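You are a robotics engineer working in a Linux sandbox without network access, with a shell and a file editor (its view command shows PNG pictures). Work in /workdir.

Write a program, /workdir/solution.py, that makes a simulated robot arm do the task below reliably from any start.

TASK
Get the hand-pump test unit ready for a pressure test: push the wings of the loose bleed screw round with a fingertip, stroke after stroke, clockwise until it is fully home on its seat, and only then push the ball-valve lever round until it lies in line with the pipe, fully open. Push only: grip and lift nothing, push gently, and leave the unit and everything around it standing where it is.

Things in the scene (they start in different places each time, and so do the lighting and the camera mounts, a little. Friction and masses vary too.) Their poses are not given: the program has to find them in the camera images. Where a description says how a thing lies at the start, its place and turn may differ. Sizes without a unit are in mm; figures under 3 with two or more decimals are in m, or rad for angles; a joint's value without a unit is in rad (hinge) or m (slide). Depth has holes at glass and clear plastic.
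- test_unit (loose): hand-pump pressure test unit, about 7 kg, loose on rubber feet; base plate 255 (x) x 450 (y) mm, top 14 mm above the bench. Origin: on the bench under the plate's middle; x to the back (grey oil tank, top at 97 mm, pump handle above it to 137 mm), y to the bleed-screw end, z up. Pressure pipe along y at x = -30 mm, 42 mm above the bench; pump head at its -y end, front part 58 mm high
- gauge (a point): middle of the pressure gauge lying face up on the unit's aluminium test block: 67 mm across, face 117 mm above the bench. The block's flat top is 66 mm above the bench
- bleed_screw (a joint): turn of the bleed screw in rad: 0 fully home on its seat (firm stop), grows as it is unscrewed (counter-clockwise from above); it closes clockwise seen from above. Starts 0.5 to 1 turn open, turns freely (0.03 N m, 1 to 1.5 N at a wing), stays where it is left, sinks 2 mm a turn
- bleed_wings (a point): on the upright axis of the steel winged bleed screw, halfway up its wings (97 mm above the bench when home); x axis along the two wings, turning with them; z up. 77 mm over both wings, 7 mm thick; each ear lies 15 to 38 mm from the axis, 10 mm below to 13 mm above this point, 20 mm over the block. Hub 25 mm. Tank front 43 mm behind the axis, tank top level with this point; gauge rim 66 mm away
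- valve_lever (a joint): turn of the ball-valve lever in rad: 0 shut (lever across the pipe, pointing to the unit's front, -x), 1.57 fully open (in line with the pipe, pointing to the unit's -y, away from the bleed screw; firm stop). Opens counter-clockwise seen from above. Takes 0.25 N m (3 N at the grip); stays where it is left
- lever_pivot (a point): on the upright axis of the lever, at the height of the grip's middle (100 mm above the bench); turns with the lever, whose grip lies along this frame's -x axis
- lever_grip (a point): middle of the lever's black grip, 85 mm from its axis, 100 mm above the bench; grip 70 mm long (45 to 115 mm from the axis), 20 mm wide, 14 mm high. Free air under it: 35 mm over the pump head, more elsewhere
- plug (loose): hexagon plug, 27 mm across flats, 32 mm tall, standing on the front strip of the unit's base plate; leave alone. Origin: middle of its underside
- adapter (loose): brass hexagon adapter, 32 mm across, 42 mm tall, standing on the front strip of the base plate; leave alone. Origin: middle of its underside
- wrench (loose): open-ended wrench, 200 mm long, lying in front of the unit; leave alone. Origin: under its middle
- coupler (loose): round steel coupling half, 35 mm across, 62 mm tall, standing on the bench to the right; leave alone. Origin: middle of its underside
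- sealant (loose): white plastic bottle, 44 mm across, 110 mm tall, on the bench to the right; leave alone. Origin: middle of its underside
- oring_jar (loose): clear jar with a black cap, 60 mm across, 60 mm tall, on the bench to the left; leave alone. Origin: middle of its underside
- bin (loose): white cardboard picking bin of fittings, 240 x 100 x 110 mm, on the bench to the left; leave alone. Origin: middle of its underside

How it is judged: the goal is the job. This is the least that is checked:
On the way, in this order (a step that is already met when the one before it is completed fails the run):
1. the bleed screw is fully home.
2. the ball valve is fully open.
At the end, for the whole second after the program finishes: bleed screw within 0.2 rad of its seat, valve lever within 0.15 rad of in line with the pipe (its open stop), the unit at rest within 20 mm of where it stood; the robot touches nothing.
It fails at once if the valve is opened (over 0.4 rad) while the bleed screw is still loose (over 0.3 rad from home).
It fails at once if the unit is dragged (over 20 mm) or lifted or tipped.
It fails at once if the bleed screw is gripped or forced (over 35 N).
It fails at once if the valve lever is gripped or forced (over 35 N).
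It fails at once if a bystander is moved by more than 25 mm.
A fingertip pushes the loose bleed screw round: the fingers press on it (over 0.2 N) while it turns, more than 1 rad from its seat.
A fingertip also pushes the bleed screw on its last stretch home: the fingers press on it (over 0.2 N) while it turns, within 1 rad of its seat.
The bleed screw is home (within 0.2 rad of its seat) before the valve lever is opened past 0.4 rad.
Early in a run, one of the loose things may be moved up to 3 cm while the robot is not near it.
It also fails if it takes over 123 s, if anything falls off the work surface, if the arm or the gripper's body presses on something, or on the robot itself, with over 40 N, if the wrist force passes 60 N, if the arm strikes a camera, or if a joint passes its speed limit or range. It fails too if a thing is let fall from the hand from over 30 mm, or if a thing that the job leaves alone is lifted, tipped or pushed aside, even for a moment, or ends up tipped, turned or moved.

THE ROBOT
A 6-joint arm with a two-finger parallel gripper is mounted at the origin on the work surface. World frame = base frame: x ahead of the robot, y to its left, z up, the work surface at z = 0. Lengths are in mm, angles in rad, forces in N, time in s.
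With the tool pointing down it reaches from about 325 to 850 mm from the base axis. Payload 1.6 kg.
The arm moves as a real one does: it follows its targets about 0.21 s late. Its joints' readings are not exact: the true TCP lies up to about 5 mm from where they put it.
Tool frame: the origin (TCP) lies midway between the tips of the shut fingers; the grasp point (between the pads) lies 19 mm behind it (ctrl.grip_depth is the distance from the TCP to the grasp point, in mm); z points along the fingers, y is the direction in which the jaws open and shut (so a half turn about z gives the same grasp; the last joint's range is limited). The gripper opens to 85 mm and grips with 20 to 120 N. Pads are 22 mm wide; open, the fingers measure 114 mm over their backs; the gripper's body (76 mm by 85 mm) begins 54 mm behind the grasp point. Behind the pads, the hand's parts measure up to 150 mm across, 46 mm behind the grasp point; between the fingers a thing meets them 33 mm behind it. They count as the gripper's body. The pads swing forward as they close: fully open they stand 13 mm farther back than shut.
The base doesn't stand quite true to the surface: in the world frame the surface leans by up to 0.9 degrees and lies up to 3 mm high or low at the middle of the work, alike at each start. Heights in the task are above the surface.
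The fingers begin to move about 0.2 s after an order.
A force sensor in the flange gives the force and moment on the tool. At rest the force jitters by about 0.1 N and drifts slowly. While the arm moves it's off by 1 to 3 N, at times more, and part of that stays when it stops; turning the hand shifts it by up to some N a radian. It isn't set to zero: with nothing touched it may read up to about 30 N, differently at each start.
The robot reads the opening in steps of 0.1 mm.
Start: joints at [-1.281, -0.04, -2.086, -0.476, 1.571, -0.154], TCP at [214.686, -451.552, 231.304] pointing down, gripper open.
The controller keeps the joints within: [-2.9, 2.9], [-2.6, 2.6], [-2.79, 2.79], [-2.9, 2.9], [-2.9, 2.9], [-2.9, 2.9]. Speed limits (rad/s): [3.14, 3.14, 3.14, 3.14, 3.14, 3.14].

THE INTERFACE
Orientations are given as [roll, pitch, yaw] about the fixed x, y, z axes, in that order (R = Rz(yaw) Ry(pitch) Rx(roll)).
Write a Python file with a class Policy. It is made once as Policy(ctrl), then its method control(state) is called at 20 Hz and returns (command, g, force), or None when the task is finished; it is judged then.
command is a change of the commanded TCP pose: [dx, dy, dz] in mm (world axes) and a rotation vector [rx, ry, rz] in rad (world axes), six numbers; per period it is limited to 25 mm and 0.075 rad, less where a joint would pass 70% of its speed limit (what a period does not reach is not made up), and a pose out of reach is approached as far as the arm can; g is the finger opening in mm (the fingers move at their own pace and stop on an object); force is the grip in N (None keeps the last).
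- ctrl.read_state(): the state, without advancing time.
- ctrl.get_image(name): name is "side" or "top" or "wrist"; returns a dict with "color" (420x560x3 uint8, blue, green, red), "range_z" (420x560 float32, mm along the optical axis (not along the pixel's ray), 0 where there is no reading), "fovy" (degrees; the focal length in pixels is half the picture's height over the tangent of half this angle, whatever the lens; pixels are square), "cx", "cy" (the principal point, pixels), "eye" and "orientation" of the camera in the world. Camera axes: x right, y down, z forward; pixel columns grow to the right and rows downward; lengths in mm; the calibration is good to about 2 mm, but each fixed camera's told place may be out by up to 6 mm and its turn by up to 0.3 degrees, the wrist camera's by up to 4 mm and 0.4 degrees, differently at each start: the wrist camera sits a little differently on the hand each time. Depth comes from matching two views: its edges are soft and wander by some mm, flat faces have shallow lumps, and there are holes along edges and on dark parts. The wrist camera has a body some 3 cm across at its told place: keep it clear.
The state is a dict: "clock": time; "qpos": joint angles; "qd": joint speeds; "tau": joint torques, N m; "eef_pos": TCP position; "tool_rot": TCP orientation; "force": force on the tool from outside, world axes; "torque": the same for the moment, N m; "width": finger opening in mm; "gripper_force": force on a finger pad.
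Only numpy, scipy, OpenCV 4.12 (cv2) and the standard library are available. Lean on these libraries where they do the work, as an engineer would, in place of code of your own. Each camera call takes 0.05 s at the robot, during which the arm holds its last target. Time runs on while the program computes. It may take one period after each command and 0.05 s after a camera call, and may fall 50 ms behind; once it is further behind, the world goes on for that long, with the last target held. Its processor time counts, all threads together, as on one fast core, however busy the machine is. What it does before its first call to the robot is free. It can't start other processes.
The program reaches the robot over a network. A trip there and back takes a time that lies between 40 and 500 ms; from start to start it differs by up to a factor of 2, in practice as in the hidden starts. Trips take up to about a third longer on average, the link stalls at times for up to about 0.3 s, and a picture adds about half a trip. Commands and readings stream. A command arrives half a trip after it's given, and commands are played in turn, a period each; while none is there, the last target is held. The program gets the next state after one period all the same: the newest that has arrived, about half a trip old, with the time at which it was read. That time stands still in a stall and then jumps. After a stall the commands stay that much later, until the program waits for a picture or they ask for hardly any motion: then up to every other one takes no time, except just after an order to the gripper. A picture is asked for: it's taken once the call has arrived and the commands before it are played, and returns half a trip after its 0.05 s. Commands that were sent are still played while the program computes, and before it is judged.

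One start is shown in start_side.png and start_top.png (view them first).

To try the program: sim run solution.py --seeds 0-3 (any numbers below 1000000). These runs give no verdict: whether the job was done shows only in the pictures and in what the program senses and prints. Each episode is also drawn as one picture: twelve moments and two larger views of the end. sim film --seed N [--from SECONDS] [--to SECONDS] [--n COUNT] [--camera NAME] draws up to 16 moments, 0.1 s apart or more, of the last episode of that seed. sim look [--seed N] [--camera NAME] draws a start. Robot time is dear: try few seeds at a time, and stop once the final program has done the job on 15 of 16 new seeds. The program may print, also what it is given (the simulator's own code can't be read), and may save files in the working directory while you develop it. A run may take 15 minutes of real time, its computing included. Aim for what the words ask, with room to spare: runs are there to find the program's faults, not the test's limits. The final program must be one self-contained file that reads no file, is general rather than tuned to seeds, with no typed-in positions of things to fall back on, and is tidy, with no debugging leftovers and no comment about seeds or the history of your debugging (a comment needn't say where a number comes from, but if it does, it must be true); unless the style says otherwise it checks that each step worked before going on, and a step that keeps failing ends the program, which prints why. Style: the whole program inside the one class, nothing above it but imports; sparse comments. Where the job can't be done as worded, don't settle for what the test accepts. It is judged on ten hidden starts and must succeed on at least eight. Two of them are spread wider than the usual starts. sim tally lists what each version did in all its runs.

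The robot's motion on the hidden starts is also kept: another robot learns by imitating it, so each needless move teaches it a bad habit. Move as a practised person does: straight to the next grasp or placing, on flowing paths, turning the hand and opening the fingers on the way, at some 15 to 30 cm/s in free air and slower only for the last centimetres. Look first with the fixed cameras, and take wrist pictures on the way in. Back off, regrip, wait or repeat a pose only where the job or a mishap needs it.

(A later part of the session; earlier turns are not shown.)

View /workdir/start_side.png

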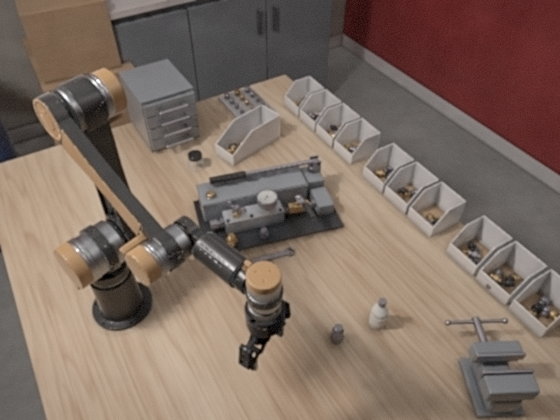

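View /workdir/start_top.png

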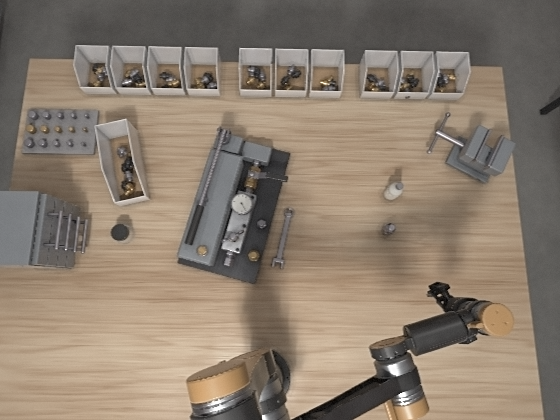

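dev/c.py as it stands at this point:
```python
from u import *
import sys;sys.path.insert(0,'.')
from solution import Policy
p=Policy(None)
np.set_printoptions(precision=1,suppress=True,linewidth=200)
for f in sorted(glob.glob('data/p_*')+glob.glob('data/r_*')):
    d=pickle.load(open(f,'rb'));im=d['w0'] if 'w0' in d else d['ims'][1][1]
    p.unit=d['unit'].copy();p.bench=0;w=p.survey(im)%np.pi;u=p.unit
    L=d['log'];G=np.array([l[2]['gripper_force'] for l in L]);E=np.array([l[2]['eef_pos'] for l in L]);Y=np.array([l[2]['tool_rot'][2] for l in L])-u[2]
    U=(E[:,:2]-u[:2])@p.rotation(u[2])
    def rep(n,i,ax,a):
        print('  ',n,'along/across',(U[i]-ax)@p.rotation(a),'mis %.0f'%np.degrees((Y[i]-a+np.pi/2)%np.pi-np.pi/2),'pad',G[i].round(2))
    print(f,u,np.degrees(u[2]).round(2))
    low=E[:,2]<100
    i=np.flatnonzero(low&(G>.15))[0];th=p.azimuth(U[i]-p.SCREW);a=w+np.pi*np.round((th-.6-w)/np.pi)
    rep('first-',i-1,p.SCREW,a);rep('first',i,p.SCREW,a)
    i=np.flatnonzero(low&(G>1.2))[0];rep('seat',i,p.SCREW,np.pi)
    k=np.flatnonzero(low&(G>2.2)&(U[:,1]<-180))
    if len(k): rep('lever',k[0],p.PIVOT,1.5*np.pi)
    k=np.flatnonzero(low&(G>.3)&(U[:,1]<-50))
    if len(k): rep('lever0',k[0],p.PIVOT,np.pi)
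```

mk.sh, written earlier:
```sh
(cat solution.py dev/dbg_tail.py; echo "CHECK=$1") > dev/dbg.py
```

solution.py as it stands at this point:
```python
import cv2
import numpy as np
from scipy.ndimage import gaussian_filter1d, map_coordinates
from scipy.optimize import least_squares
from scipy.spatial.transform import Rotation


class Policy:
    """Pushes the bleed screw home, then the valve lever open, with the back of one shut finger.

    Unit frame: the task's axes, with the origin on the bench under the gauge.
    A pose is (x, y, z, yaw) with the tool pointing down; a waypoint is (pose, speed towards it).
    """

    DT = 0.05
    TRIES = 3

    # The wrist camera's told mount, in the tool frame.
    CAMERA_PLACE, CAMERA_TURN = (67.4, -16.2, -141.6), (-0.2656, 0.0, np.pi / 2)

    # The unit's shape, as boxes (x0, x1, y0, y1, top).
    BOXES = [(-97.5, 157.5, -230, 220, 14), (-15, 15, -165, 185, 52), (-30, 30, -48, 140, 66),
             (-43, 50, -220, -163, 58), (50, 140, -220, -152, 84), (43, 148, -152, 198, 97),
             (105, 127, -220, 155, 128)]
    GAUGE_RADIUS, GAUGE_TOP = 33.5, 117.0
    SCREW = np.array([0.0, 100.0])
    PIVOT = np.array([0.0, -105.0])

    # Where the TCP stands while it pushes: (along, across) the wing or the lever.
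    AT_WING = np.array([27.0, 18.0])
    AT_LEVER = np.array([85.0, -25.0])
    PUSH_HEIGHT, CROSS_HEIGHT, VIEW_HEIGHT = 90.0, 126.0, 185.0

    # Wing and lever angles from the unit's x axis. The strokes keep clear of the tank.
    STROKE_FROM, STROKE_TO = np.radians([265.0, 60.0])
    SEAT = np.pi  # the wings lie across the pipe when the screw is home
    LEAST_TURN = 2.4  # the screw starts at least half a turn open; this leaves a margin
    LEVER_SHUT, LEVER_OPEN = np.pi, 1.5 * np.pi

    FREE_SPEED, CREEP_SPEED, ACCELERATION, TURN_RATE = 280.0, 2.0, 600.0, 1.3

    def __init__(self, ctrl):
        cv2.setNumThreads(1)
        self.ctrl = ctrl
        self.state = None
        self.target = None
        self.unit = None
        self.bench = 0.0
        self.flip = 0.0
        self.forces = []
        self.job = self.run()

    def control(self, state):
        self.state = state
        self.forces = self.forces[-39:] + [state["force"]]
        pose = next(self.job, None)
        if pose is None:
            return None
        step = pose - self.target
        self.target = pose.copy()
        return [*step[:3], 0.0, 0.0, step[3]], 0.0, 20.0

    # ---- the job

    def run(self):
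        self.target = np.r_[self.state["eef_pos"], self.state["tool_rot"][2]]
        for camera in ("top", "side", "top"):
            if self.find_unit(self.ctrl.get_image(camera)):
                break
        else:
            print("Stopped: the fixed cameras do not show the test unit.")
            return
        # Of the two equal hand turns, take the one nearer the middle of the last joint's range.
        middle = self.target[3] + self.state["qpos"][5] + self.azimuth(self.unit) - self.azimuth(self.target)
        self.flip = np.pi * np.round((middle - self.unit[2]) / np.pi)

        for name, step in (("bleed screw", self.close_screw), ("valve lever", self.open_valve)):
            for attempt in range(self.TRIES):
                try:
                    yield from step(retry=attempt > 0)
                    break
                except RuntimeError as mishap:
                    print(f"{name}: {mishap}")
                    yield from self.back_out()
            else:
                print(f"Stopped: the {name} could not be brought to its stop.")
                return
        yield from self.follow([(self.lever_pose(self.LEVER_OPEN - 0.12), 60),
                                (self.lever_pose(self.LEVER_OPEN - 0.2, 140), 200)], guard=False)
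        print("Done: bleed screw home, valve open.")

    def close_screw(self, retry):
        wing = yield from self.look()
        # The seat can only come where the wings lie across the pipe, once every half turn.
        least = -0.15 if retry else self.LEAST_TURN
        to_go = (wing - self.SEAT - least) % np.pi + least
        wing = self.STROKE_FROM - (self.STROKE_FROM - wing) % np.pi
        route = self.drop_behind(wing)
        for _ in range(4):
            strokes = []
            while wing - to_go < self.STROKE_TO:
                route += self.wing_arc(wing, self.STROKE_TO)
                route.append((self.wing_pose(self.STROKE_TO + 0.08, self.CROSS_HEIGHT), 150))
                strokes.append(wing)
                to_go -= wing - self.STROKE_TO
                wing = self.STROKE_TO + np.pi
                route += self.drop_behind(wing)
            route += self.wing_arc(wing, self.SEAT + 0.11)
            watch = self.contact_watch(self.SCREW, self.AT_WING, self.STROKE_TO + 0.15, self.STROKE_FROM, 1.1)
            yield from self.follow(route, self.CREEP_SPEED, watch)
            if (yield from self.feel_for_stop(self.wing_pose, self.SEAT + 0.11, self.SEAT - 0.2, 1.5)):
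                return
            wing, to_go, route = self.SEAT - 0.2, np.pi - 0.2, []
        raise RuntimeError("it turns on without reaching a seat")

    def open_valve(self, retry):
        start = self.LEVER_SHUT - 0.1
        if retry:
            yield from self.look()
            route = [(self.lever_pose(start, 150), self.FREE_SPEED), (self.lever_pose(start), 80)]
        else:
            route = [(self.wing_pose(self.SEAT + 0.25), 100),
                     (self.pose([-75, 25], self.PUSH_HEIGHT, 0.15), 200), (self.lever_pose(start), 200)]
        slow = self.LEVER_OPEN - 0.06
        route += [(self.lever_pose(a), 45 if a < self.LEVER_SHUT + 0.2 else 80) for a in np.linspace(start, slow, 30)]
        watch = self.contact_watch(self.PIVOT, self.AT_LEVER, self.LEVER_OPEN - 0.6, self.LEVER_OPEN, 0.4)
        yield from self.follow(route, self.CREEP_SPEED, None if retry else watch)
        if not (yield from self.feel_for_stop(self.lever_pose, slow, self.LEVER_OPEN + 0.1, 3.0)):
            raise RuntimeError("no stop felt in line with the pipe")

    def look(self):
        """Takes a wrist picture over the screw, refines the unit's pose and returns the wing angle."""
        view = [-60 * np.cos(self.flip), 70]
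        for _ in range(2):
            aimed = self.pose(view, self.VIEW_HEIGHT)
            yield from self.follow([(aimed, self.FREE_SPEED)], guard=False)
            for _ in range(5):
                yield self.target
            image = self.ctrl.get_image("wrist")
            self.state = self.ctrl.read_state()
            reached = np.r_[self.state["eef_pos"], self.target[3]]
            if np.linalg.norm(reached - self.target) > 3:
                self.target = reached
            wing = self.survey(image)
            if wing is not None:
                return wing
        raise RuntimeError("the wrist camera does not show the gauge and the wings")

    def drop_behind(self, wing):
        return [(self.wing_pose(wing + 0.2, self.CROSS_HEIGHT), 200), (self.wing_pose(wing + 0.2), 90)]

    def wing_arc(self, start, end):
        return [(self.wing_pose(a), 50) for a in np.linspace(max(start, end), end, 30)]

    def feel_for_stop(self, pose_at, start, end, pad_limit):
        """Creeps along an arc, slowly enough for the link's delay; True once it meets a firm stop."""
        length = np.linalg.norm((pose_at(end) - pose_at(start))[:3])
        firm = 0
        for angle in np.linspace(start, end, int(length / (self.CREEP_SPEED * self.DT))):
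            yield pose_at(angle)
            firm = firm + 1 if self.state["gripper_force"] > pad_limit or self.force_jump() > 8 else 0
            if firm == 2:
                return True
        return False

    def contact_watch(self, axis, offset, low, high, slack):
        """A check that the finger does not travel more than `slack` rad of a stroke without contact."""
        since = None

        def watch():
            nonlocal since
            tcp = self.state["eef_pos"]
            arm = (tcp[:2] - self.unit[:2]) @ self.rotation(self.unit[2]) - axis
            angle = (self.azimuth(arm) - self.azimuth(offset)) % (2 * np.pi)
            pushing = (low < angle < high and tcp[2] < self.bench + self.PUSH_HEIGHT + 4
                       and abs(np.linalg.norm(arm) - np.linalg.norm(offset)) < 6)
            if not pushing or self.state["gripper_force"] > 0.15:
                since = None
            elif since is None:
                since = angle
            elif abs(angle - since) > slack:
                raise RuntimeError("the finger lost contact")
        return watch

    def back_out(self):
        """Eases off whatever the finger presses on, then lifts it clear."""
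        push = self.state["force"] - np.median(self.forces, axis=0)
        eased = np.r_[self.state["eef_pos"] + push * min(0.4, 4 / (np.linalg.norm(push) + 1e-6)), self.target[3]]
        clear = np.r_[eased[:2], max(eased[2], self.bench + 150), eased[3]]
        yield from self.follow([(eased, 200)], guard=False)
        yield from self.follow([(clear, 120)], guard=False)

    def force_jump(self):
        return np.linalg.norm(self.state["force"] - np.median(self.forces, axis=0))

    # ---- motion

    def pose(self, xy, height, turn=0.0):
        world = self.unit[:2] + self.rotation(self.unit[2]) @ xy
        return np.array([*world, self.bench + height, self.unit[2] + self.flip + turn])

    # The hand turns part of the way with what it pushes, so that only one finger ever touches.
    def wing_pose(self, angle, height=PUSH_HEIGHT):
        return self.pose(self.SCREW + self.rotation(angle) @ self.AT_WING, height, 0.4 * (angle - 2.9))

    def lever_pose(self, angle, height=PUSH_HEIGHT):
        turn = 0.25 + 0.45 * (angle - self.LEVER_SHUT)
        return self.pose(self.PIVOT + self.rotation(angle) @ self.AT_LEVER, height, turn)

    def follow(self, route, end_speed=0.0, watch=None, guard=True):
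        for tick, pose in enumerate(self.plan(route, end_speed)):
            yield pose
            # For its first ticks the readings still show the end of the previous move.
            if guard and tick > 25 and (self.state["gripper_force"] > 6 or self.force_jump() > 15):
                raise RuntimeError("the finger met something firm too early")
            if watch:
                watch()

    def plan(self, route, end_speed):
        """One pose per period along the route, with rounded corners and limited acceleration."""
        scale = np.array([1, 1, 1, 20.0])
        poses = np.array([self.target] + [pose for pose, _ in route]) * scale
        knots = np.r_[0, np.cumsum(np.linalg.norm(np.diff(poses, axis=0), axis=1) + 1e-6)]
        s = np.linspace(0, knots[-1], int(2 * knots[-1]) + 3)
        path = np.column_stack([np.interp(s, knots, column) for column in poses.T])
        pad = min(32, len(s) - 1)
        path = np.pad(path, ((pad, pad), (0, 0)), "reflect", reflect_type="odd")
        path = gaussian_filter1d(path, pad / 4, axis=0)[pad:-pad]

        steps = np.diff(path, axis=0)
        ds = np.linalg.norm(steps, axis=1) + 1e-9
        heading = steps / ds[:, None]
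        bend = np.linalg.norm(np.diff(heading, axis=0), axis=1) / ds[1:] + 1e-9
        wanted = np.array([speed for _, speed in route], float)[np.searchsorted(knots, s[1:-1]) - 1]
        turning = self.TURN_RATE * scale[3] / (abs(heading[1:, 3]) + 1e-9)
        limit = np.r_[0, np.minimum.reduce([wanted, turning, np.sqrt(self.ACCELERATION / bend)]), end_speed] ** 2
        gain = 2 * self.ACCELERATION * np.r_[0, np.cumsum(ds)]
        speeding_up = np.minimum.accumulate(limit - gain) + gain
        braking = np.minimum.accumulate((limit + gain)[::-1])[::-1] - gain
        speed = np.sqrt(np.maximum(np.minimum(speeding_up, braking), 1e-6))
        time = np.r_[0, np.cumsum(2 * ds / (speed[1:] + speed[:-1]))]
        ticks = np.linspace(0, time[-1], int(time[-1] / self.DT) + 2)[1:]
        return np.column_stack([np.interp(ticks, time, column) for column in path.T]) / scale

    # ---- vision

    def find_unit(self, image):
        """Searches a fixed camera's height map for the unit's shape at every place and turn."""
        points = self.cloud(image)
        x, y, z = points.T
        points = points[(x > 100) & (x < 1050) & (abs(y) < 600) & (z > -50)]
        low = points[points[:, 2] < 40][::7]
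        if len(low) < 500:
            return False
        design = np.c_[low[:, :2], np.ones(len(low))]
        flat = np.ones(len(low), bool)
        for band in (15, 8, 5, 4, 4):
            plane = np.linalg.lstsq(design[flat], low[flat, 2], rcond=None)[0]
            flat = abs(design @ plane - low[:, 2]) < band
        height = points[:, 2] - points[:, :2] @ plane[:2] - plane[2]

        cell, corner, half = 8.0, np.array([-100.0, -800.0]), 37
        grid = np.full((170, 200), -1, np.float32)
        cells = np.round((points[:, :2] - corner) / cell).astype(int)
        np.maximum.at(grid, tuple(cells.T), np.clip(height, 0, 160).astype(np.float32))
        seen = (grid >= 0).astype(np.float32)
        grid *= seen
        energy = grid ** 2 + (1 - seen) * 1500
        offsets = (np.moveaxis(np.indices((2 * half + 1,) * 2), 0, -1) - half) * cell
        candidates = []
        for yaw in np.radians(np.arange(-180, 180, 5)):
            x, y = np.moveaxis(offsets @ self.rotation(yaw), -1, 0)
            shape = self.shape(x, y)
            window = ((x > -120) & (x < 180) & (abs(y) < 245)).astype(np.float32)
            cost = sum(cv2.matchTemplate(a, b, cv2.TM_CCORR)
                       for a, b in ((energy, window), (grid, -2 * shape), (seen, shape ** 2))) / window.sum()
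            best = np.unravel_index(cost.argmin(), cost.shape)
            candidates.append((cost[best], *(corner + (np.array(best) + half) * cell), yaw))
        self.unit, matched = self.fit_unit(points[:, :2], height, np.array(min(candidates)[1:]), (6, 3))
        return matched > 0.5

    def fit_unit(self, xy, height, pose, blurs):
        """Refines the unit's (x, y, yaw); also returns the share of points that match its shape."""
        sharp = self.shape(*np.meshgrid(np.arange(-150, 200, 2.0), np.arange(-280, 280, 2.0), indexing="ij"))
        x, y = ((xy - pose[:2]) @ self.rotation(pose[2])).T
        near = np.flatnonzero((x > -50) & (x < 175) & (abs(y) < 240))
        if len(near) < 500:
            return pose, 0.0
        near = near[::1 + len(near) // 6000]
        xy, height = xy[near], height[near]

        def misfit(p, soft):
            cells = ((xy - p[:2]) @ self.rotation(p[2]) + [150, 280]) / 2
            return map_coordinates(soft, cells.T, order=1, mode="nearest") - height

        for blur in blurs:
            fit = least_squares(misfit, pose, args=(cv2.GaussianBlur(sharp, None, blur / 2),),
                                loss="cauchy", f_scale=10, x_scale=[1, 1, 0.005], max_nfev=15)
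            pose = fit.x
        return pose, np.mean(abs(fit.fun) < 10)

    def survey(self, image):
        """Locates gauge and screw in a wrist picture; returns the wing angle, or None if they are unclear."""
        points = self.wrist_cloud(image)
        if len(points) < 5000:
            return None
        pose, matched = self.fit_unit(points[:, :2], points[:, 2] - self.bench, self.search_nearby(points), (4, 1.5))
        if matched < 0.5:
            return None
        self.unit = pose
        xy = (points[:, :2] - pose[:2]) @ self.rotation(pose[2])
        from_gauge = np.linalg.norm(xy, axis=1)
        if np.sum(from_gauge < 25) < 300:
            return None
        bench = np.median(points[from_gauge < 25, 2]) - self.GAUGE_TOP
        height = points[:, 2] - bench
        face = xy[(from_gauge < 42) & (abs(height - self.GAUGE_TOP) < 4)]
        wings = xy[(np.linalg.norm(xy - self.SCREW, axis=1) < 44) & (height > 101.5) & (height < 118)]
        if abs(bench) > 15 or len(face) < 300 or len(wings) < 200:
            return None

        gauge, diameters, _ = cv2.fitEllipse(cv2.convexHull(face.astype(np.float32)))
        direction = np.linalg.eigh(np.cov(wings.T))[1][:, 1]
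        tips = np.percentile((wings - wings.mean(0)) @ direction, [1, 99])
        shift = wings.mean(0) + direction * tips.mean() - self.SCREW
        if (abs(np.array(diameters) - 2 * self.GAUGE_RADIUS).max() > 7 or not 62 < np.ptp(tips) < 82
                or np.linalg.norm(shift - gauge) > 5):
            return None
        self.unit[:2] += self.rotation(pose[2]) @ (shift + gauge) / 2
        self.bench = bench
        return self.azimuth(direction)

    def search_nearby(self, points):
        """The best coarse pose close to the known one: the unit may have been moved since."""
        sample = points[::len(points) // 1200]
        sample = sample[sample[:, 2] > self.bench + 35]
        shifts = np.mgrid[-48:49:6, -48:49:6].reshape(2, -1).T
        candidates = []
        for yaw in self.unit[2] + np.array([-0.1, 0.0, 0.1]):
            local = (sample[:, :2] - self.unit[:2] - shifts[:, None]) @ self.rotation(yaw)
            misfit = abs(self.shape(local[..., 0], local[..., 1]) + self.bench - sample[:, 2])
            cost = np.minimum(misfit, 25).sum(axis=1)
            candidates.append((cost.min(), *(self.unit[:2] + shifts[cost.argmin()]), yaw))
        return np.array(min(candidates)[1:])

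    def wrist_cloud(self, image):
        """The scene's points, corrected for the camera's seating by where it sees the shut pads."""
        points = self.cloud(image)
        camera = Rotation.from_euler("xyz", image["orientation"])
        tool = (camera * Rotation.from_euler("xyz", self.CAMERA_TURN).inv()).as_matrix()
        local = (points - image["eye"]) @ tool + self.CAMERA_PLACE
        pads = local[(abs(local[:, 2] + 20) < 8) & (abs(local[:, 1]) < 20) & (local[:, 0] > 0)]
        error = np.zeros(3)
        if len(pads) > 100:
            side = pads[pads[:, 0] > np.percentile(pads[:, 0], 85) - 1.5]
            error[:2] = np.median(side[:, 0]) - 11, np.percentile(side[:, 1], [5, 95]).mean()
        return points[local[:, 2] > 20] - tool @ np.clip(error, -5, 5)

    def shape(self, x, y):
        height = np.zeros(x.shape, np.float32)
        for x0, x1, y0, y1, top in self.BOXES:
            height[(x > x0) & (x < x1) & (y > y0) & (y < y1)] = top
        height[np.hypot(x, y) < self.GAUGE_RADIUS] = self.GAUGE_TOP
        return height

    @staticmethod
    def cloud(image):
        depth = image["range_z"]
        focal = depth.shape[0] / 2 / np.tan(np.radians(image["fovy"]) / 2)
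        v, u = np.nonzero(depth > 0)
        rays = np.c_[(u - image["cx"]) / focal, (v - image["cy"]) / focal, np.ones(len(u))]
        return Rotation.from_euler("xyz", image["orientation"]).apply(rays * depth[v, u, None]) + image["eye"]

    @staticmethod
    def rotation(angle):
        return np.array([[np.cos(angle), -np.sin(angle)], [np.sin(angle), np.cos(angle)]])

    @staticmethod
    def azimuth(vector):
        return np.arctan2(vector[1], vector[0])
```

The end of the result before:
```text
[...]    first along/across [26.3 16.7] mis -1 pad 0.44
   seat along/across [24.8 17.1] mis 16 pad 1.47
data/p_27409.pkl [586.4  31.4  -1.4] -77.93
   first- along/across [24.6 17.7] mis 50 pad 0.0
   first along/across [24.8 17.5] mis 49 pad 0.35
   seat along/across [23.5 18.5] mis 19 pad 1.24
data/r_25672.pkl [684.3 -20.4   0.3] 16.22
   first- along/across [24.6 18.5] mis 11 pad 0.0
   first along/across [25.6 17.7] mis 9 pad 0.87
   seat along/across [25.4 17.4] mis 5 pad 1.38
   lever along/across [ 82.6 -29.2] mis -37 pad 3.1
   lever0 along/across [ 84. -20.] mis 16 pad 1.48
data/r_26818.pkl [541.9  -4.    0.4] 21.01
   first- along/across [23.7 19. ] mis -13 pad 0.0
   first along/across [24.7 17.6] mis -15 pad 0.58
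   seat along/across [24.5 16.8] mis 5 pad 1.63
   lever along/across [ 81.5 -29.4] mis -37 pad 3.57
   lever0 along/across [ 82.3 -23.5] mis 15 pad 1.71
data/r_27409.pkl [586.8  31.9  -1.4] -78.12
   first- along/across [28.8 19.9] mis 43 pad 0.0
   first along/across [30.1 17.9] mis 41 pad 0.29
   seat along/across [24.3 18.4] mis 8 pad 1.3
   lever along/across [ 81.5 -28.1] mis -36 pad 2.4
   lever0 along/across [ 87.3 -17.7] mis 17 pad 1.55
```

```bash
cd /workdir; python3 - <<'E'
s=open('solution.py').read()
def R(a,b):
    global s
    assert a in s,a
    s=s.replace(a,b)
R('[27.0, 18.0]','[28.0, 17.5]');R('[85.0, -25.0]','[85.0, -28.5]');R('[265.0, 60.0]','[255.0, 60.0]')
R('LEAST_TURN = 2.4','LEAST_TURN = 2.8')
R('''            strokes = []
''','');R('''                strokes.append(wing)
''','')
R('''        return [(self.wing_pose(wing + 0.2, self.CROSS_HEIGHT), 200), (self.wing_pose(wing + 0.2), 90)]''',
'''        return [(self.wing_pose(wing + 0.3, self.CROSS_HEIGHT), 200), (self.wing_pose(wing + 0.3), 110)]''')
R('(self.wing_pose(a), 50)','(self.wing_pose(a), 60)')
R('''        route = self.drop_behind(wing)
''','''        route = self.drop_behind(wing)
        slow, past = self.SEAT + 0.12, self.SEAT - 0.17
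''')
R('self.wing_arc(wing, self.SEAT + 0.11)','self.wing_arc(wing, slow)')
R('self.SEAT + 0.11, self.SEAT - 0.2, 1.5','slow, past, 1.5')
R('self.SEAT - 0.2, np.pi - 0.2, []','past, past - self.SEAT + np.pi, []')
R('self.LEVER_SHUT - 0.1','self.LEVER_SHUT - 0.05')
R('''            route = [(self.wing_pose(self.SEAT + 0.25), 100),
                     (self.pose([-75, 25], self.PUSH_HEIGHT, 0.15), 200), (self.lever_pose(start), 200)]
''','''            # Off the wing and round the front of the gauge in one curve.
            a, c = self.wing_pose(self.SEAT + 0.2), self.lever_pose(start)
            b = self.pose([-82, 35], self.PUSH_HEIGHT, 0.18)
            route = [((1 - t) ** 2 * a + 2 * t * (1 - t) * b + t ** 2 * c, 220) for t in np.linspace(0, 1, 30)]
''')
R('''        for tick, pose in enumerate(self.plan(route, end_speed)):
            yield pose
            # For its first ticks the readings still show the end of the previous move.
            if guard and tick > 25 and (self.state["gripper_force"] > 6 or self.force_jump() > 15):
''','''        start = self.target[:3]
        for pose in self.plan(route, end_speed):
            yield pose
            # Readings lag: near the start they still show the end of the previous move.
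            under_way = np.linalg.norm(self.state["eef_pos"] - start) > 10
            if guard and under_way and (self.state["gripper_force"] > 6 or self.force_jump() > 15):
''')
R('''            self.state = self.ctrl.read_state()
            reached = np.r_[self.state["eef_pos"], self.target[3]]
            if np.linalg.norm(reached - self.target) > 3:
                self.target = reached
''','')
R('''            aimed = self.pose(view, self.VIEW_HEIGHT)
            yield from self.follow([(aimed, self.FREE_SPEED)], guard=False)
''','''            yield from self.follow([(self.pose(view, self.VIEW_HEIGHT), self.FREE_SPEED)], guard=False)
''')
R('''            image = self.ctrl.get_image("wrist")
            wing = self.survey(image)
''','''            wing = self.survey(self.ctrl.get_image("wrist"))
''')
open('solution.py','w').write(s)
E
sed -i 's/im=s.ctrl.get_image(.wrist.);s.state=s.ctrl.read_state()/im=s.ctrl.get_image("wrist")/' dev/dbg_tail.py
sh dev/mk.sh True;  sim run dev/dbg.py --seeds 3-7; python3 dev/tr.py 5; python3 dev/c.py | grep -E "data|seat|lever"
```

View /workdir/pics/a.png

```text
seed 3: ran (30.72 s, 0.35 s of it while the program computed)
  peaks (forces smoothed over 0.04 s; joint_speed as a share of its limit): {'wrist_N': 11.63, 'joint_speed': 0.45}
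  printed:
    survey t=3.2 wing 127.4 unit [573. -56.] 86 moved [4.015 2.435 0.008] bench 1.5 flip -3
      stop True t=16.5 angle 175.3 pad 1.9
      stop True t=24.2 angle 270.5 pad 3.0
    Done: bleed screw home, valve open.
      end t=25.1 max pad 4.7 q6 2.07
      lever dir 90.0 centroid [ -3.3 -80.8]
    survey t=28.6 wing 179.2 unit [573. -56.] 86 moved [-0.167 -0.015  0.004] bench 1.5 flip -3
seed 4: ran (25.89 s, 0.34 s of it while the program computed)
  peaks (forces smoothed over 0.04 s; joint_speed as a share of its limit): {'wrist_N': 15.05, 'joint_speed': 0.42}
  printed:
    survey t=3.1 wing 50.7 unit [616. -57.] 50 moved [ 4.198 -1.113  0.019] bench -2.3 flip 0
      stop True t=12.5 angle 179.6 pad 1.9
      stop True t=19.5 angle 270.2 pad 3.7
    Done: bleed screw home, valve open.
      end t=20.3 max pad 5.4 q6 2.2
      lever dir 91.8 centroid [ -4.1 -80.3]
    survey t=23.7 wing 179.5 unit [617. -57.] 50 moved [0.691 0.032 0.002] bench -2.4 flip 0
seed 5: ran (26.94 s, 0.37 s of it while the program computed)
  peaks (forces smoothed over 0.04 s; joint_speed as a share of its limit): {'wrist_N': 10.08, 'joint_speed': 0.45}
  printed:
    survey t=3.4 wing 17.0 unit [554.  13.] 98 moved [ 3.76  -0.347  0.004] bench -1.5 flip -3
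      stop True t=13.1 angle 176.3 pad 1.8
      stop True t=20.6 angle 270.2 pad 3.2
    Done: bleed screw home, valve open.
      end t=21.5 max pad 4.1 q6 1.95
      lever dir 89.4 centroid [ -3.9 -80.6]
    survey t=24.9 wing 179.6 unit [555.  13.] 98 moved [ 0.211 -0.181 -0.001] bench -1.6 flip -3
seed 6: ran (31.1 s, 0.31 s of it while the program computed)
  peaks (forces smoothed over 0.04 s; joint_speed as a share of its limit): {'wrist_N': 11.15, 'joint_speed': 0.43}
  printed:
    survey t=3.0 wing 85.4 unit [554. -50.] 129 moved [4.119 4.494 0.01 ] bench 4.0 flip -3
      stop True t=16.3 angle 174.7 pad 1.8
      stop True t=24.0 angle 270.2 pad 3.2
    Done: bleed screw home, valve open.
      end t=24.9 max pad 5.2 q6 1.15
      lever dir 89.9 centroid [ -3.8 -80.9]
    survey t=28.7 wing 0.2 unit [554. -51.] 129 moved [-0.038 -0.366  0.001] bench 4.0 flip -3
seed 7: ran (29.93 s, 0.33 s of it while the program computed)
  peaks (forces smoothed over 0.04 s; joint_speed as a share of its limit): {'wrist_N': 11.04, 'joint_speed': 0.45}
  printed:
    survey t=3.3 wing 96.8 unit [569. -47.] 99 moved [5.87  1.551 0.012] bench 0.5 flip -3
      stop True t=16.5 angle 174.9 pad 2.3
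      stop True t=23.4 angle 269.4 pad 3.1
    Done: bleed screw home, valve open.
      end t=24.2 max pad 4.8 q6 1.79
      lever dir 89.5 centroid [ -4.9 -80.7]
    survey t=27.8 wing 179.3 unit [569. -47.] 99 moved [-0.003  0.034  0.001] bench 0.5 flip -3
seed 3 drawn, picture: /workdir/pics/film_21_3.png
seed 4 drawn, picture: /workdir/pics/film_21_4.png
seed 5 drawn, picture: /workdir/pics/film_21_5.png
seed 6 drawn, picture: /workdir/pics/film_21_6.png
seed 7 drawn, picture: /workdir/pics/film_21_7.png
5 run
data/r_25780.pkl settle [-1.68 -1.19  0.34] [ 0.32 -0.46  0.55]
  onset [-28.21 -17.62] 180.0 pad [0.56 0.8  1.16 1.68 2.2  2.77 3.14 3.6  3.99 4.31 2.7  0.   0.   0.   0.   0.   0.  ] z 90.6
  onset [-28.59 -85.68] 270.1 pad [2.03 2.31 2.63 2.79 3.12 3.8  4.15 4.5  4.85 5.11 5.4  5.39 2.62] z 90.3
data/r_26662.pkl settle [-1.52 -1.38  0.28] [ 0.19 -0.42  0.52]
  onset [-29.56 -16.07] 176.5 pad [0.57 0.9  1.32 1.83 2.4  2.99 3.43 3.88 4.1  2.91 0.   0.   0.   0.   0.   0.   0.  ] z 90.6
  onset [-28.51 -85.76] 270.2 pad [2.37 2.53 2.68 2.87 3.   3.15 3.29 3.44 3.57 3.76 3.76 2.87 0.17] z 90.4
data/r_28122.pkl settle [-1.06 -0.54  0.27] [ 0.34 -0.34  0.54]
  onset [-29.79 -15.46] 175.4 pad [0.56 0.7  1.56 2.19 2.64 3.12 3.65 4.18 4.61 4.74 0.66 0.   0.   0.   0.   0.   0.  ] z 90.6
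  onset [-28.03 -86.03] 270.5 pad [2.36 2.49 2.66 2.85 2.97 3.04 3.12 3.4  3.54 3.71 3.82 3.85 1.81] z 90.4
data/r_29380.pkl settle [-2.52 -2.34  0.38] [ 0.41 -0.37  0.5 ]
  onset [-30.   -15.27] 175.0 pad [0.64 0.93 1.24 1.65 2.04 2.36 2.79 3.06 3.3  3.4  3.57 3.81 4.01 0.56 0.   0.   0.  ] z 90.4
  onset [-28.43 -85.45] 270.1 pad [2.09 2.37 2.64 2.86 2.99 2.99 3.18 3.41 4.02 4.26 4.53 4.78 4.95 5.14] z 90.6
data/r_25341.pkl settle [-1.05 -0.57  0.18] [ 0.41 -0.35  0.55]
  onset [-29.86 -15.47] 175.4 pad [0.64 0.78 1.16 2.07 2.57 2.92 3.29 3.69 4.1  4.65 4.78 1.14 0.   0.   0.   0.   0.  ] z 90.5
  onset [-29.77 -85.36] 269.3 pad [2.32 2.48 2.65 2.83 2.94 3.1  3.22 3.36 3.51 3.63 3.77 3.81 3.41] z 90.5
data/p_25672.pkl [684.5 -20.6   0.3] 16.36
   seat along/across [24.9 17.7] mis 16 pad 1.57
data/p_26818.pkl [541.8  -4.6   0.4] 20.96
   seat along/across [24.8 17.1] mis 16 pad 1.47
data/p_27409.pkl [586.4  31.4  -1.4] -77.93
   seat along/across [23.5 18.5] mis 19 pad 1.24
data/r_25341.pkl [569.1 -47.4   1.7] 99.21
   seat along/across [29.9 15.4] mis 3 pad 1.37
   lever along/across [ 85.3 -29.8] mis -35 pad 2.23
   lever0 along/across [ 88.  -21.6] mis 17 pad 1.48
data/r_25672.pkl [684.3 -20.4   0.3] 16.22
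   seat along/across [25.4 17.4] mis 5 pad 1.38
   lever along/across [ 82.6 -29.2] mis -37 pad 3.1
   lever0 along/across [ 84. -20.] mis 16 pad 1.48
data/r_25780.pkl [616.2 -56.6   0.9] 49.93
   seat along/across [28.2 17.5] mis 5 pad 1.39
   lever along/across [ 85.6 -28.8] mis -35 pad 2.22
   lever0 along/across [ 87.7 -16.9] mis 18 pad 1.7
data/r_26662.pkl [554.3  13.    1.7] 97.79
   seat along/across [29.6 16.1] mis 4 pad 1.32
   lever along/across [ 85.8 -28.4] mis -35 pad 2.22
   lever0 along/across [ 87.8 -19.4] mis 17 pad 1.71
data/r_26818.pkl [541.9  -4.    0.4] 21.01
   seat along/across [24.5 16.8] mis 5 pad 1.63
   lever along/across [ 81.5 -29.4] mis -37 pad 3.57
   lever0 along/across [ 82.3 -23.5] mis 15 pad 1.71
data/r_27409.pkl [586.8  31.9  -1.4] -78.12
   seat along/across [24.3 18.4] mis 8 pad 1.3
   lever along/across [ 81.5 -28.1] mis -36 pad 2.4
   lever0 along/across [ 87.3 -17.7] mis 17 pad 1.55
data/r_28122.pkl [573.  -55.5   1.5] 86.05
   seat along/across [29.7 15.4] mis 3 pad 1.56
   lever along/across [ 85.9 -28.5] mis -35 pad 2.36
   lever0 along/across [ 88.5 -22.9] mis 16 pad 1.56
data/r_29380.pkl [554.3 -50.1   2.3] 129.41
   seat along/across [30.  15.2] mis 3 pad 1.24
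   lever along/across [ 85.4 -28.8] mis -35 pad 2.25
   lever0 along/across [ 88.7 -20.7] mis 17 pad 1.86
```

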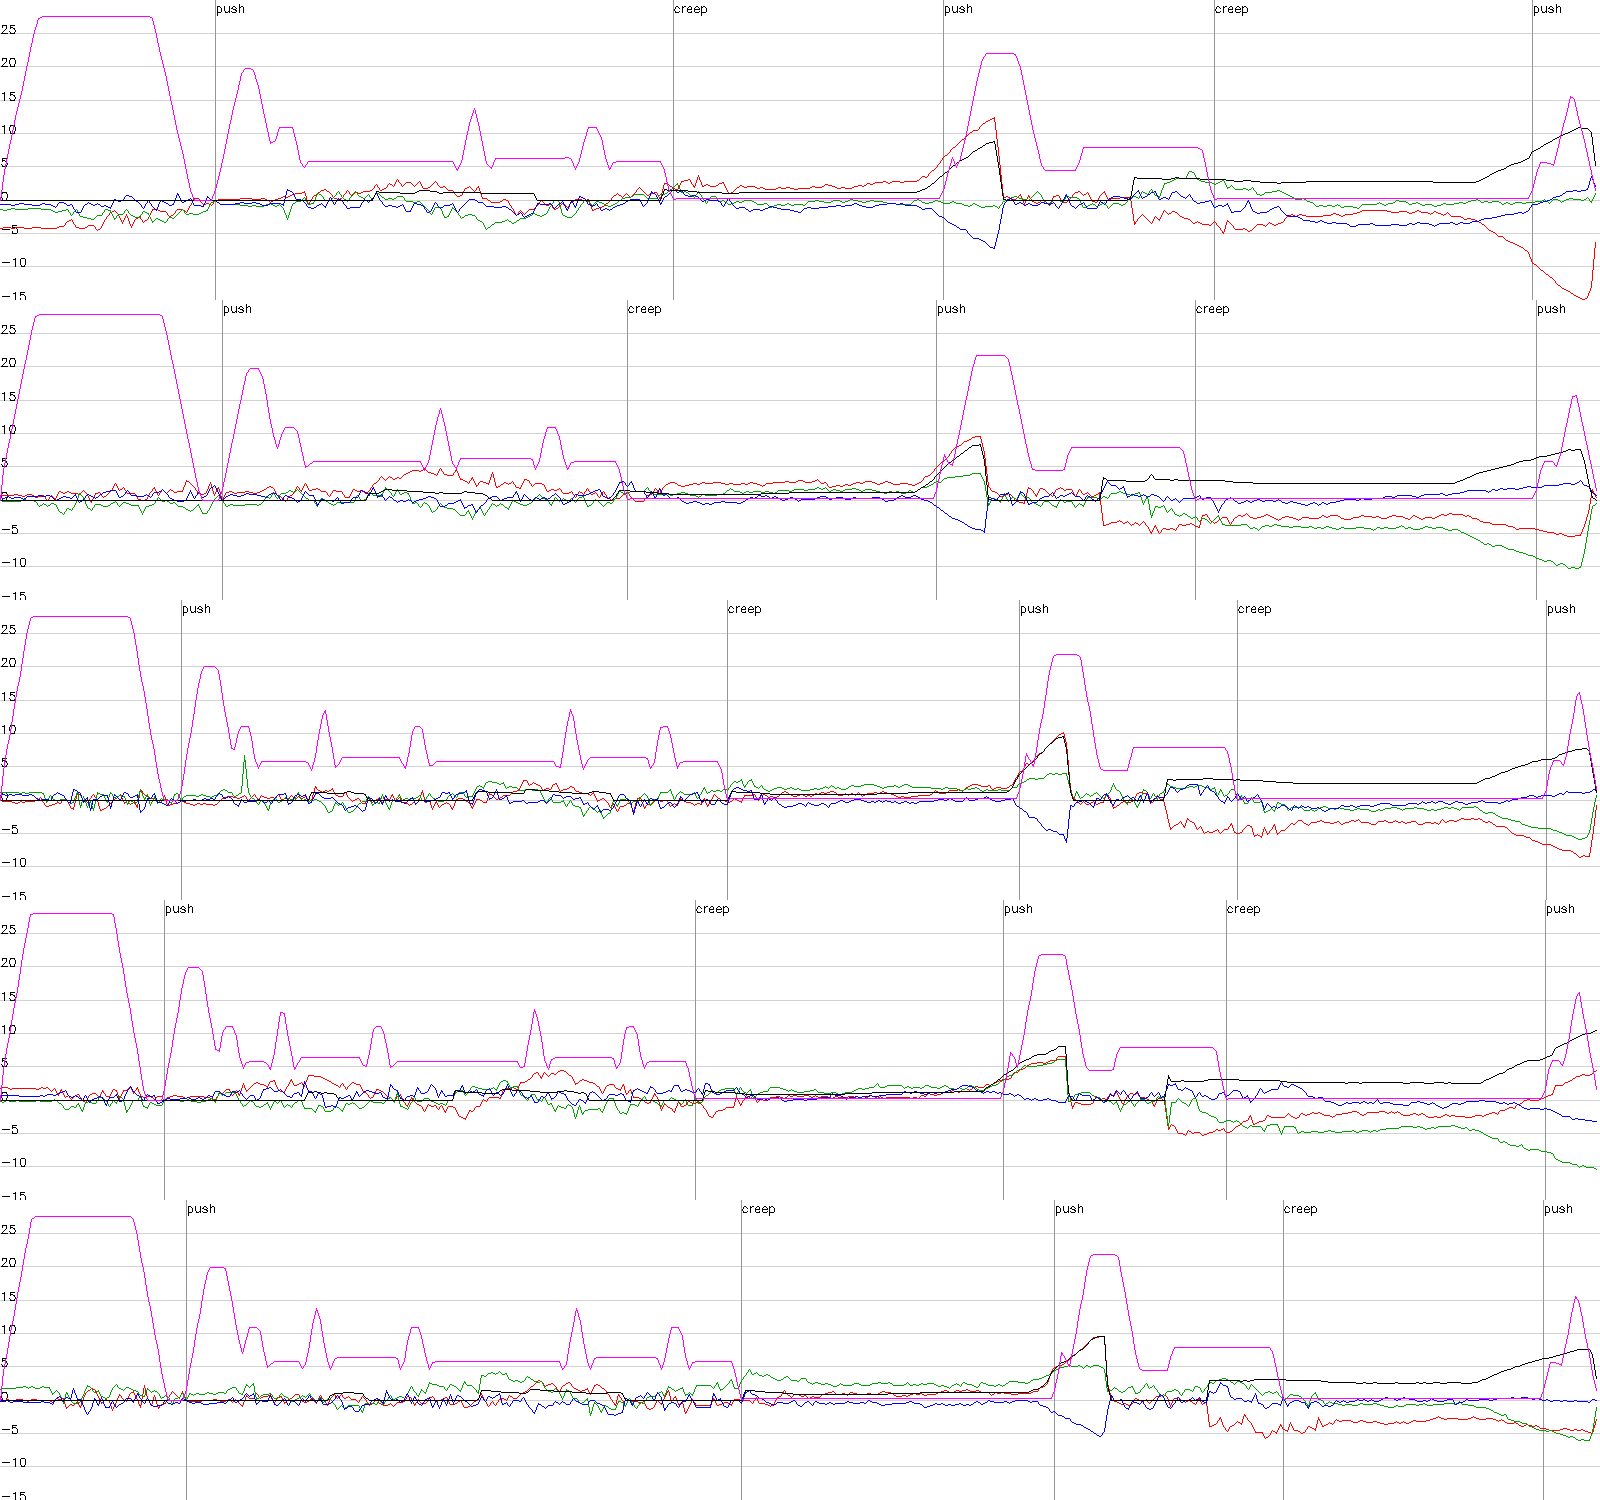

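```bash
cd /workdir; python3 - <<'E'
s=open('solution.py').read()
def R(a,b):
    global s
    assert a in s,a
    s=s.replace(a,b)
R('[28.0, 17.5]','[28.0, 16.7]')
R('280.0, 2.0, 600.0','280.0, 2.5, 600.0')
R('self.LEVER_OPEN - 0.06','self.LEVER_OPEN - 0.055')
R('''        self.state = state
        self.forces = self.forces[-39:] + [state["force"]]
''','''        if self.state is None or state["clock"] > self.state["clock"]:
            self.forces = self.forces[-39:] + [state["force"]]
            self.pad_forces = self.pad_forces[-1:] + [state["gripper_force"]]
        self.state = state
''')
R('''        self.forces = []
''','''        self.forces = []
        self.pad_forces = []
''')
R('''        firm = 0
''','''        arrived = False
''')
R('''            firm = firm + 1 if self.state["gripper_force"] > pad_limit or self.force_jump() > 8 else 0
            if firm == 2:
                return True
        return False
''','''            arrived = arrived or np.linalg.norm(self.state["eef_pos"] - pose_at(start)[:3]) < 4
            if not arrived:
                self.check_force()
            elif self.presses(pad_limit, 10):
                return True
        if not arrived:
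            raise RuntimeError("the arm did not reach the end of the stroke")
        return False
''')
R('''            under_way = np.linalg.norm(self.state["eef_pos"] - start) > 10
            if guard and under_way and (self.state["gripper_force"] > 6 or self.force_jump() > 15):
                raise RuntimeError("the finger met something firm too early")
''','''            if guard and np.linalg.norm(self.state["eef_pos"] - start) > 10:
                self.check_force()
''')
R('''        push = self.state["force"] - np.median(self.forces, axis=0)
''','''        push = self.force_change()
''')
R('''    def force_jump(self):
        return np.linalg.norm(self.state["force"] - np.median(self.forces, axis=0))
''','''    def force_change(self):
        """The wrist force against its level over the last two seconds, without single spikes."""
        return np.median(self.forces[-3:], axis=0) - np.median(self.forces, axis=0)

    def presses(self, pad_limit, wrist_limit):
        return min(self.pad_forces) > pad_limit or np.linalg.norm(self.force_change()) > wrist_limit

    def check_force(self):
        if self.presses(6, 15):
            raise RuntimeError("the finger met something firm too early")
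''')
a=s.index('        view = [-60');b=s.index('        raise RuntimeError("the wrist camera')
s=s[:a]+'''        view = [-50 * np.cos(self.flip), 60]
        for _ in range(2):
            aimed_at = self.unit[:2].copy()
            yield from self.follow([(self.pose(view, self.VIEW_HEIGHT), self.FREE_SPEED)], guard=False)
            yield from self.hold(0.25)
            wing = self.survey(self.ctrl.get_image("wrist"))
            if np.linalg.norm(self.ctrl.read_state()["eef_pos"] - self.target[:3]) > 4:
                yield from self.hold(1.0)  # the arm fell short of its target: go on from where it is
                self.target = np.r_[self.state["eef_pos"], self.target[3]]
            if wing is not None and np.linalg.norm(self.unit[:2] - aimed_at) < 24:
                return wing
'''+s[b:]
R('''    def follow(''','''    def hold(self, seconds):
        for _ in range(round(seconds / self.DT)):
            yield self.target

    def follow(''')
R('''            error[:2] = np.median(side[:, 0]) - 11, np.percentile(side[:, 1], [5, 95]).mean()
''','''            error[:2] = np.array([np.median(side[:, 0]), np.percentile(side[:, 1], [5, 95]).mean()]) - self.PAD_SIDE
''')
R('''
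    # The unit's shape,''','''    PAD_SIDE = (11.0, 1.0)  # where a camera on that mount sees the middle of the shut pads' side

    # The unit's shape,''')
R('''        watch = self.contact_watch(self.PIVOT, self.AT_LEVER, self.LEVER_OPEN - 0.6, self.LEVER_OPEN, 0.4)
        yield from self.follow(route, self.CREEP_SPEED, None if retry else watch)
''','''        # On a retry the lever may already stand anywhere along the arc.
        watch = None if retry else self.contact_watch(self.PIVOT, self.AT_LEVER, self.LEVER_SHUT + 0.4, slow, 0.4)
        yield from self.follow(route, self.CREEP_SPEED, watch)
''')
open('solution.py','w').write(s)
E
sh dev/mk.sh True
(cat dev/dbg.py; cat <<'E'
B2=Policy
class Policy(B2):
    n=0;m=0
    def find_unit(s,im):
        r=super().find_unit(im);a=im['eye'][0]*7.;s.unit[:2]+=32*np.array([np.cos(a),np.sin(a)]);return r
    def survey(s,im):
        w=super().survey(im)
        return w
    def close_screw(s,retry):
        if not retry:
            o=s.look
            def lk():
                w=yield from o(); s.bench+=27; s.look=o; return w
            s.look=lk
        yield from super().close_screw(retry)
    def open_valve(s,retry):
        if not retry: s.bench+=27
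        yield from super().open_valve(retry)
E
) > dev/fault.py; sim run dev/fault.py --seeds 8-10
```

```text
seed 8: stopped at 26.60 s: the program stopped with an error, or used up its computing time (26.6 s, 0.84 s of it while the program computed)
  peaks (forces smoothed over 0.04 s; joint_speed as a share of its limit): {'wrist_N': 1.91, 'joint_speed': 0.37}
  printed:
    numpy/lib/_function_base_impl.py:571: RuntimeWarning: Mean of empty slice.
      avg = a.mean(axis, **keepdims_kw)
    numpy/_core/_methods.py:136: RuntimeWarning: invalid value encountered in divide
      ret = um.true_divide(
    /workdir/dev/fault.py:439: RuntimeWarning: Degrees of freedom <= 0 for slice
      e=np.linalg.eigh(np.cov(g.T))[1][:,1]
    numpy/lib/_function_base_impl.py:2914: RuntimeWarning: divide by zero encountered in divide
      c *= np.true_divide(1, fact)
    numpy/lib/_function_base_impl.py:2914: RuntimeWarning: invalid value encountered in multiply
      c *= np.true_divide(1, fact)
    /workdir/dev/fault.py:440: RuntimeWarning: Mean of empty slice.
      print('  lever dir %.1f'%(np.degrees(s.azimuth(e))%180),'centroid',g.mean(0).round(1))
    Traceback (most recent call last):
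      File "/workdir/dev/fault.py", line 413, in control
        r=super().control(st)
      File "/workdir/dev/fault.py", line 60, in control
        pose = next(self.job, None)
      File "/workdir/dev/fault.py", line 441, in run
        yield from s.look()
      File "/workdir/dev/fault.py", line 150, in look
        raise RuntimeError("the wrist camera does not show the gauge and the wings")
    RuntimeError: the wrist camera does not show the gauge and the wings
    survey t=3.8 wing 87.1 unit [561. 150.] 148 moved [2.7511e+01 1.9361e+01 1.6000e-02] bench -0.2 flip -3
    survey t=5.6 wing 86.9 unit [561. 150.] 148 moved [ 0.895  0.06  -0.01 ] bench -0.1 flip -3
    bleed screw: the finger lost contact
    survey t=14.1 wing None unit [561. 150.] 148 moved [0. 0. 0.] bench 26.9 flip -3
    survey t=15.4 wing None unit [561. 150.] 148 moved [0. 0. 0.] bench 26.9 flip -3
    bleed screw: the wrist camera does not show the gauge and the wings
    survey t=17.1 wing None unit [561. 150.] 148 moved [0. 0. 0.] bench 26.9 flip -3
    survey t=18.4 wing None unit [561. 150.] 148 moved [0. 0. 0.] bench 26.9 flip -3
    bleed screw: the wrist camera does not show the gauge and the wings
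    Stopped: the bleed screw could not be brought to its stop.
      end t=19.6 max pad 0.0 q6 1.19
      lever dir nan centroid [nan nan]
    survey t=23.9 wing None unit [561. 150.] 148 moved [0. 0. 0.] bench 26.9 flip -3
    survey t=25.3 wing None unit [561. 150.] 148 moved [0. 0. 0.] bench 26.9 flip -3
seed 9: stopped at 19.25 s: the program stopped with an error, or used up its computing time (19.25 s, 0.95 s of it while the program computed)
  peaks (forces smoothed over 0.04 s; joint_speed as a share of its limit): {'wrist_N': 1.25, 'joint_speed': 0.3}
  printed:
    numpy/lib/_function_base_impl.py:571: RuntimeWarning: Mean of empty slice.
      avg = a.mean(axis, **keepdims_kw)
    numpy/_core/_methods.py:136: RuntimeWarning: invalid value encountered in divide
      ret = um.true_divide(
    /workdir/dev/fault.py:439: RuntimeWarning: Degrees of freedom <= 0 for slice
      e=np.linalg.eigh(np.cov(g.T))[1][:,1]
    numpy/lib/_function_base_impl.py:2914: RuntimeWarning: divide by zero encountered in divide
      c *= np.true_divide(1, fact)
    numpy/lib/_function_base_impl.py:2914: RuntimeWarning: invalid value encountered in multiply
      c *= np.true_divide(1, fact)
    /workdir/dev/fault.py:440: RuntimeWarning: Mean of empty slice.
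      print('  lever dir %.1f'%(np.degrees(s.azimuth(e))%180),'centroid',g.mean(0).round(1))
    Traceback (most recent call last):
      File "/workdir/dev/fault.py", line 413, in control
        r=super().control(st)
      File "/workdir/dev/fault.py", line 60, in control
        pose = next(self.job, None)
      File "/workdir/dev/fault.py", line 441, in run
        yield from s.look()
      File "/workdir/dev/fault.py", line 150, in look
        raise RuntimeError("the wrist camera does not show the gauge and the wings")
    RuntimeError: the wrist camera does not show the gauge and the wings
    survey t=2.6 wing 28.5 unit [493. -95.] 167 moved [18.661 16.532  0.02 ] bench -0.4 flip -3
    survey t=4.0 wing 29.4 unit [493. -95.] 167 moved [ 0.716  0.074 -0.005] bench -0.3 flip -3
    bleed screw: the finger lost contact
    survey t=9.3 wing None unit [493. -95.] 167 moved [0. 0. 0.] bench 26.7 flip -3
    survey t=10.4 wing None unit [493. -95.] 167 moved [0. 0. 0.] bench 26.7 flip -3
    bleed screw: the wrist camera does not show the gauge and the wings
    survey t=11.5 wing None unit [493. -95.] 167 moved [0. 0. 0.] bench 26.7 flip -3
    survey t=12.6 wing None unit [493. -95.] 167 moved [0. 0. 0.] bench 26.7 flip -3
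    bleed screw: the wrist camera does not show the gauge and the wings
    Stopped: the bleed screw could not be brought to its stop.
      end t=13.4 max pad 0.0 q6 0.66
      lever dir nan centroid [nan nan]
    survey t=17.3 wing None unit [493. -95.] 167 moved [0. 0. 0.] bench 26.7 flip -3
    survey t=18.3 wing None unit [493. -95.] 167 moved [0. 0. 0.] bench 26.7 flip -3
seed 10: stopped at 23.65 s: the program stopped with an error, or used up its computing time (23.65 s, 0.82 s of it while the program computed)
  peaks (forces smoothed over 0.04 s; joint_speed as a share of its limit): {'wrist_N': 1.16, 'joint_speed': 0.41}
  printed:
    numpy/lib/_function_base_impl.py:571: RuntimeWarning: Mean of empty slice.
      avg = a.mean(axis, **keepdims_kw)
    numpy/_core/_methods.py:136: RuntimeWarning: invalid value encountered in divide
      ret = um.true_divide(
    /workdir/dev/fault.py:439: RuntimeWarning: Degrees of freedom <= 0 for slice
      e=np.linalg.eigh(np.cov(g.T))[1][:,1]
    numpy/lib/_function_base_impl.py:2914: RuntimeWarning: divide by zero encountered in divide
      c *= np.true_divide(1, fact)
    numpy/lib/_function_base_impl.py:2914: RuntimeWarning: invalid value encountered in multiply
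      c *= np.true_divide(1, fact)
    /workdir/dev/fault.py:440: RuntimeWarning: Mean of empty slice.
      print('  lever dir %.1f'%(np.degrees(s.azimuth(e))%180),'centroid',g.mean(0).round(1))
    Traceback (most recent call last):
      File "/workdir/dev/fault.py", line 413, in control
        r=super().control(st)
      File "/workdir/dev/fault.py", line 60, in control
        pose = next(self.job, None)
      File "/workdir/dev/fault.py", line 441, in run
        yield from s.look()
      File "/workdir/dev/fault.py", line 150, in look
        raise RuntimeError("the wrist camera does not show the gauge and the wings")
    RuntimeError: the wrist camera does not show the gauge and the wings
    survey t=3.3 wing 123.5 unit [575. -86.] -111 moved [-2.7645e+01 -1.8084e+01  1.2000e-02] bench -2.8 flip 3
    survey t=5.1 wing 124.1 unit [574. -86.] -111 moved [-0.669  0.102  0.   ] bench -2.9 flip 3
    bleed screw: the finger lost contact
    survey t=11.4 wing None unit [574. -86.] -111 moved [0. 0. 0.] bench 24.1 flip 3
    survey t=12.8 wing None unit [574. -86.] -111 moved [0. 0. 0.] bench 24.1 flip 3
    bleed screw: the wrist camera does not show the gauge and the wings
    survey t=14.4 wing None unit [574. -86.] -111 moved [0. 0. 0.] bench 24.1 flip 3
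    survey t=15.7 wing None unit [574. -86.] -111 moved [0. 0. 0.] bench 24.1 flip 3
    bleed screw: the wrist camera does not show the gauge and the wings
    Stopped: the bleed screw could not be brought to its stop.
      end t=16.9 max pad 0.0 q6 1.63
      lever dir nan centroid [nan nan]
    survey t=21.1 wing None unit [574. -86.] -111 moved [0. 0. 0.] bench 24.1 flip 3
    survey t=22.4 wing None unit [574. -86.] -111 moved [0. 0. 0.] bench 24.1 flip 3
seed 8 drawn, picture: /workdir/pics/film_24_8.png
seed 9 drawn, picture: /workdir/pics/film_24_9.png
seed 10 drawn, picture: /workdir/pics/film_24_10.png
3 run
```

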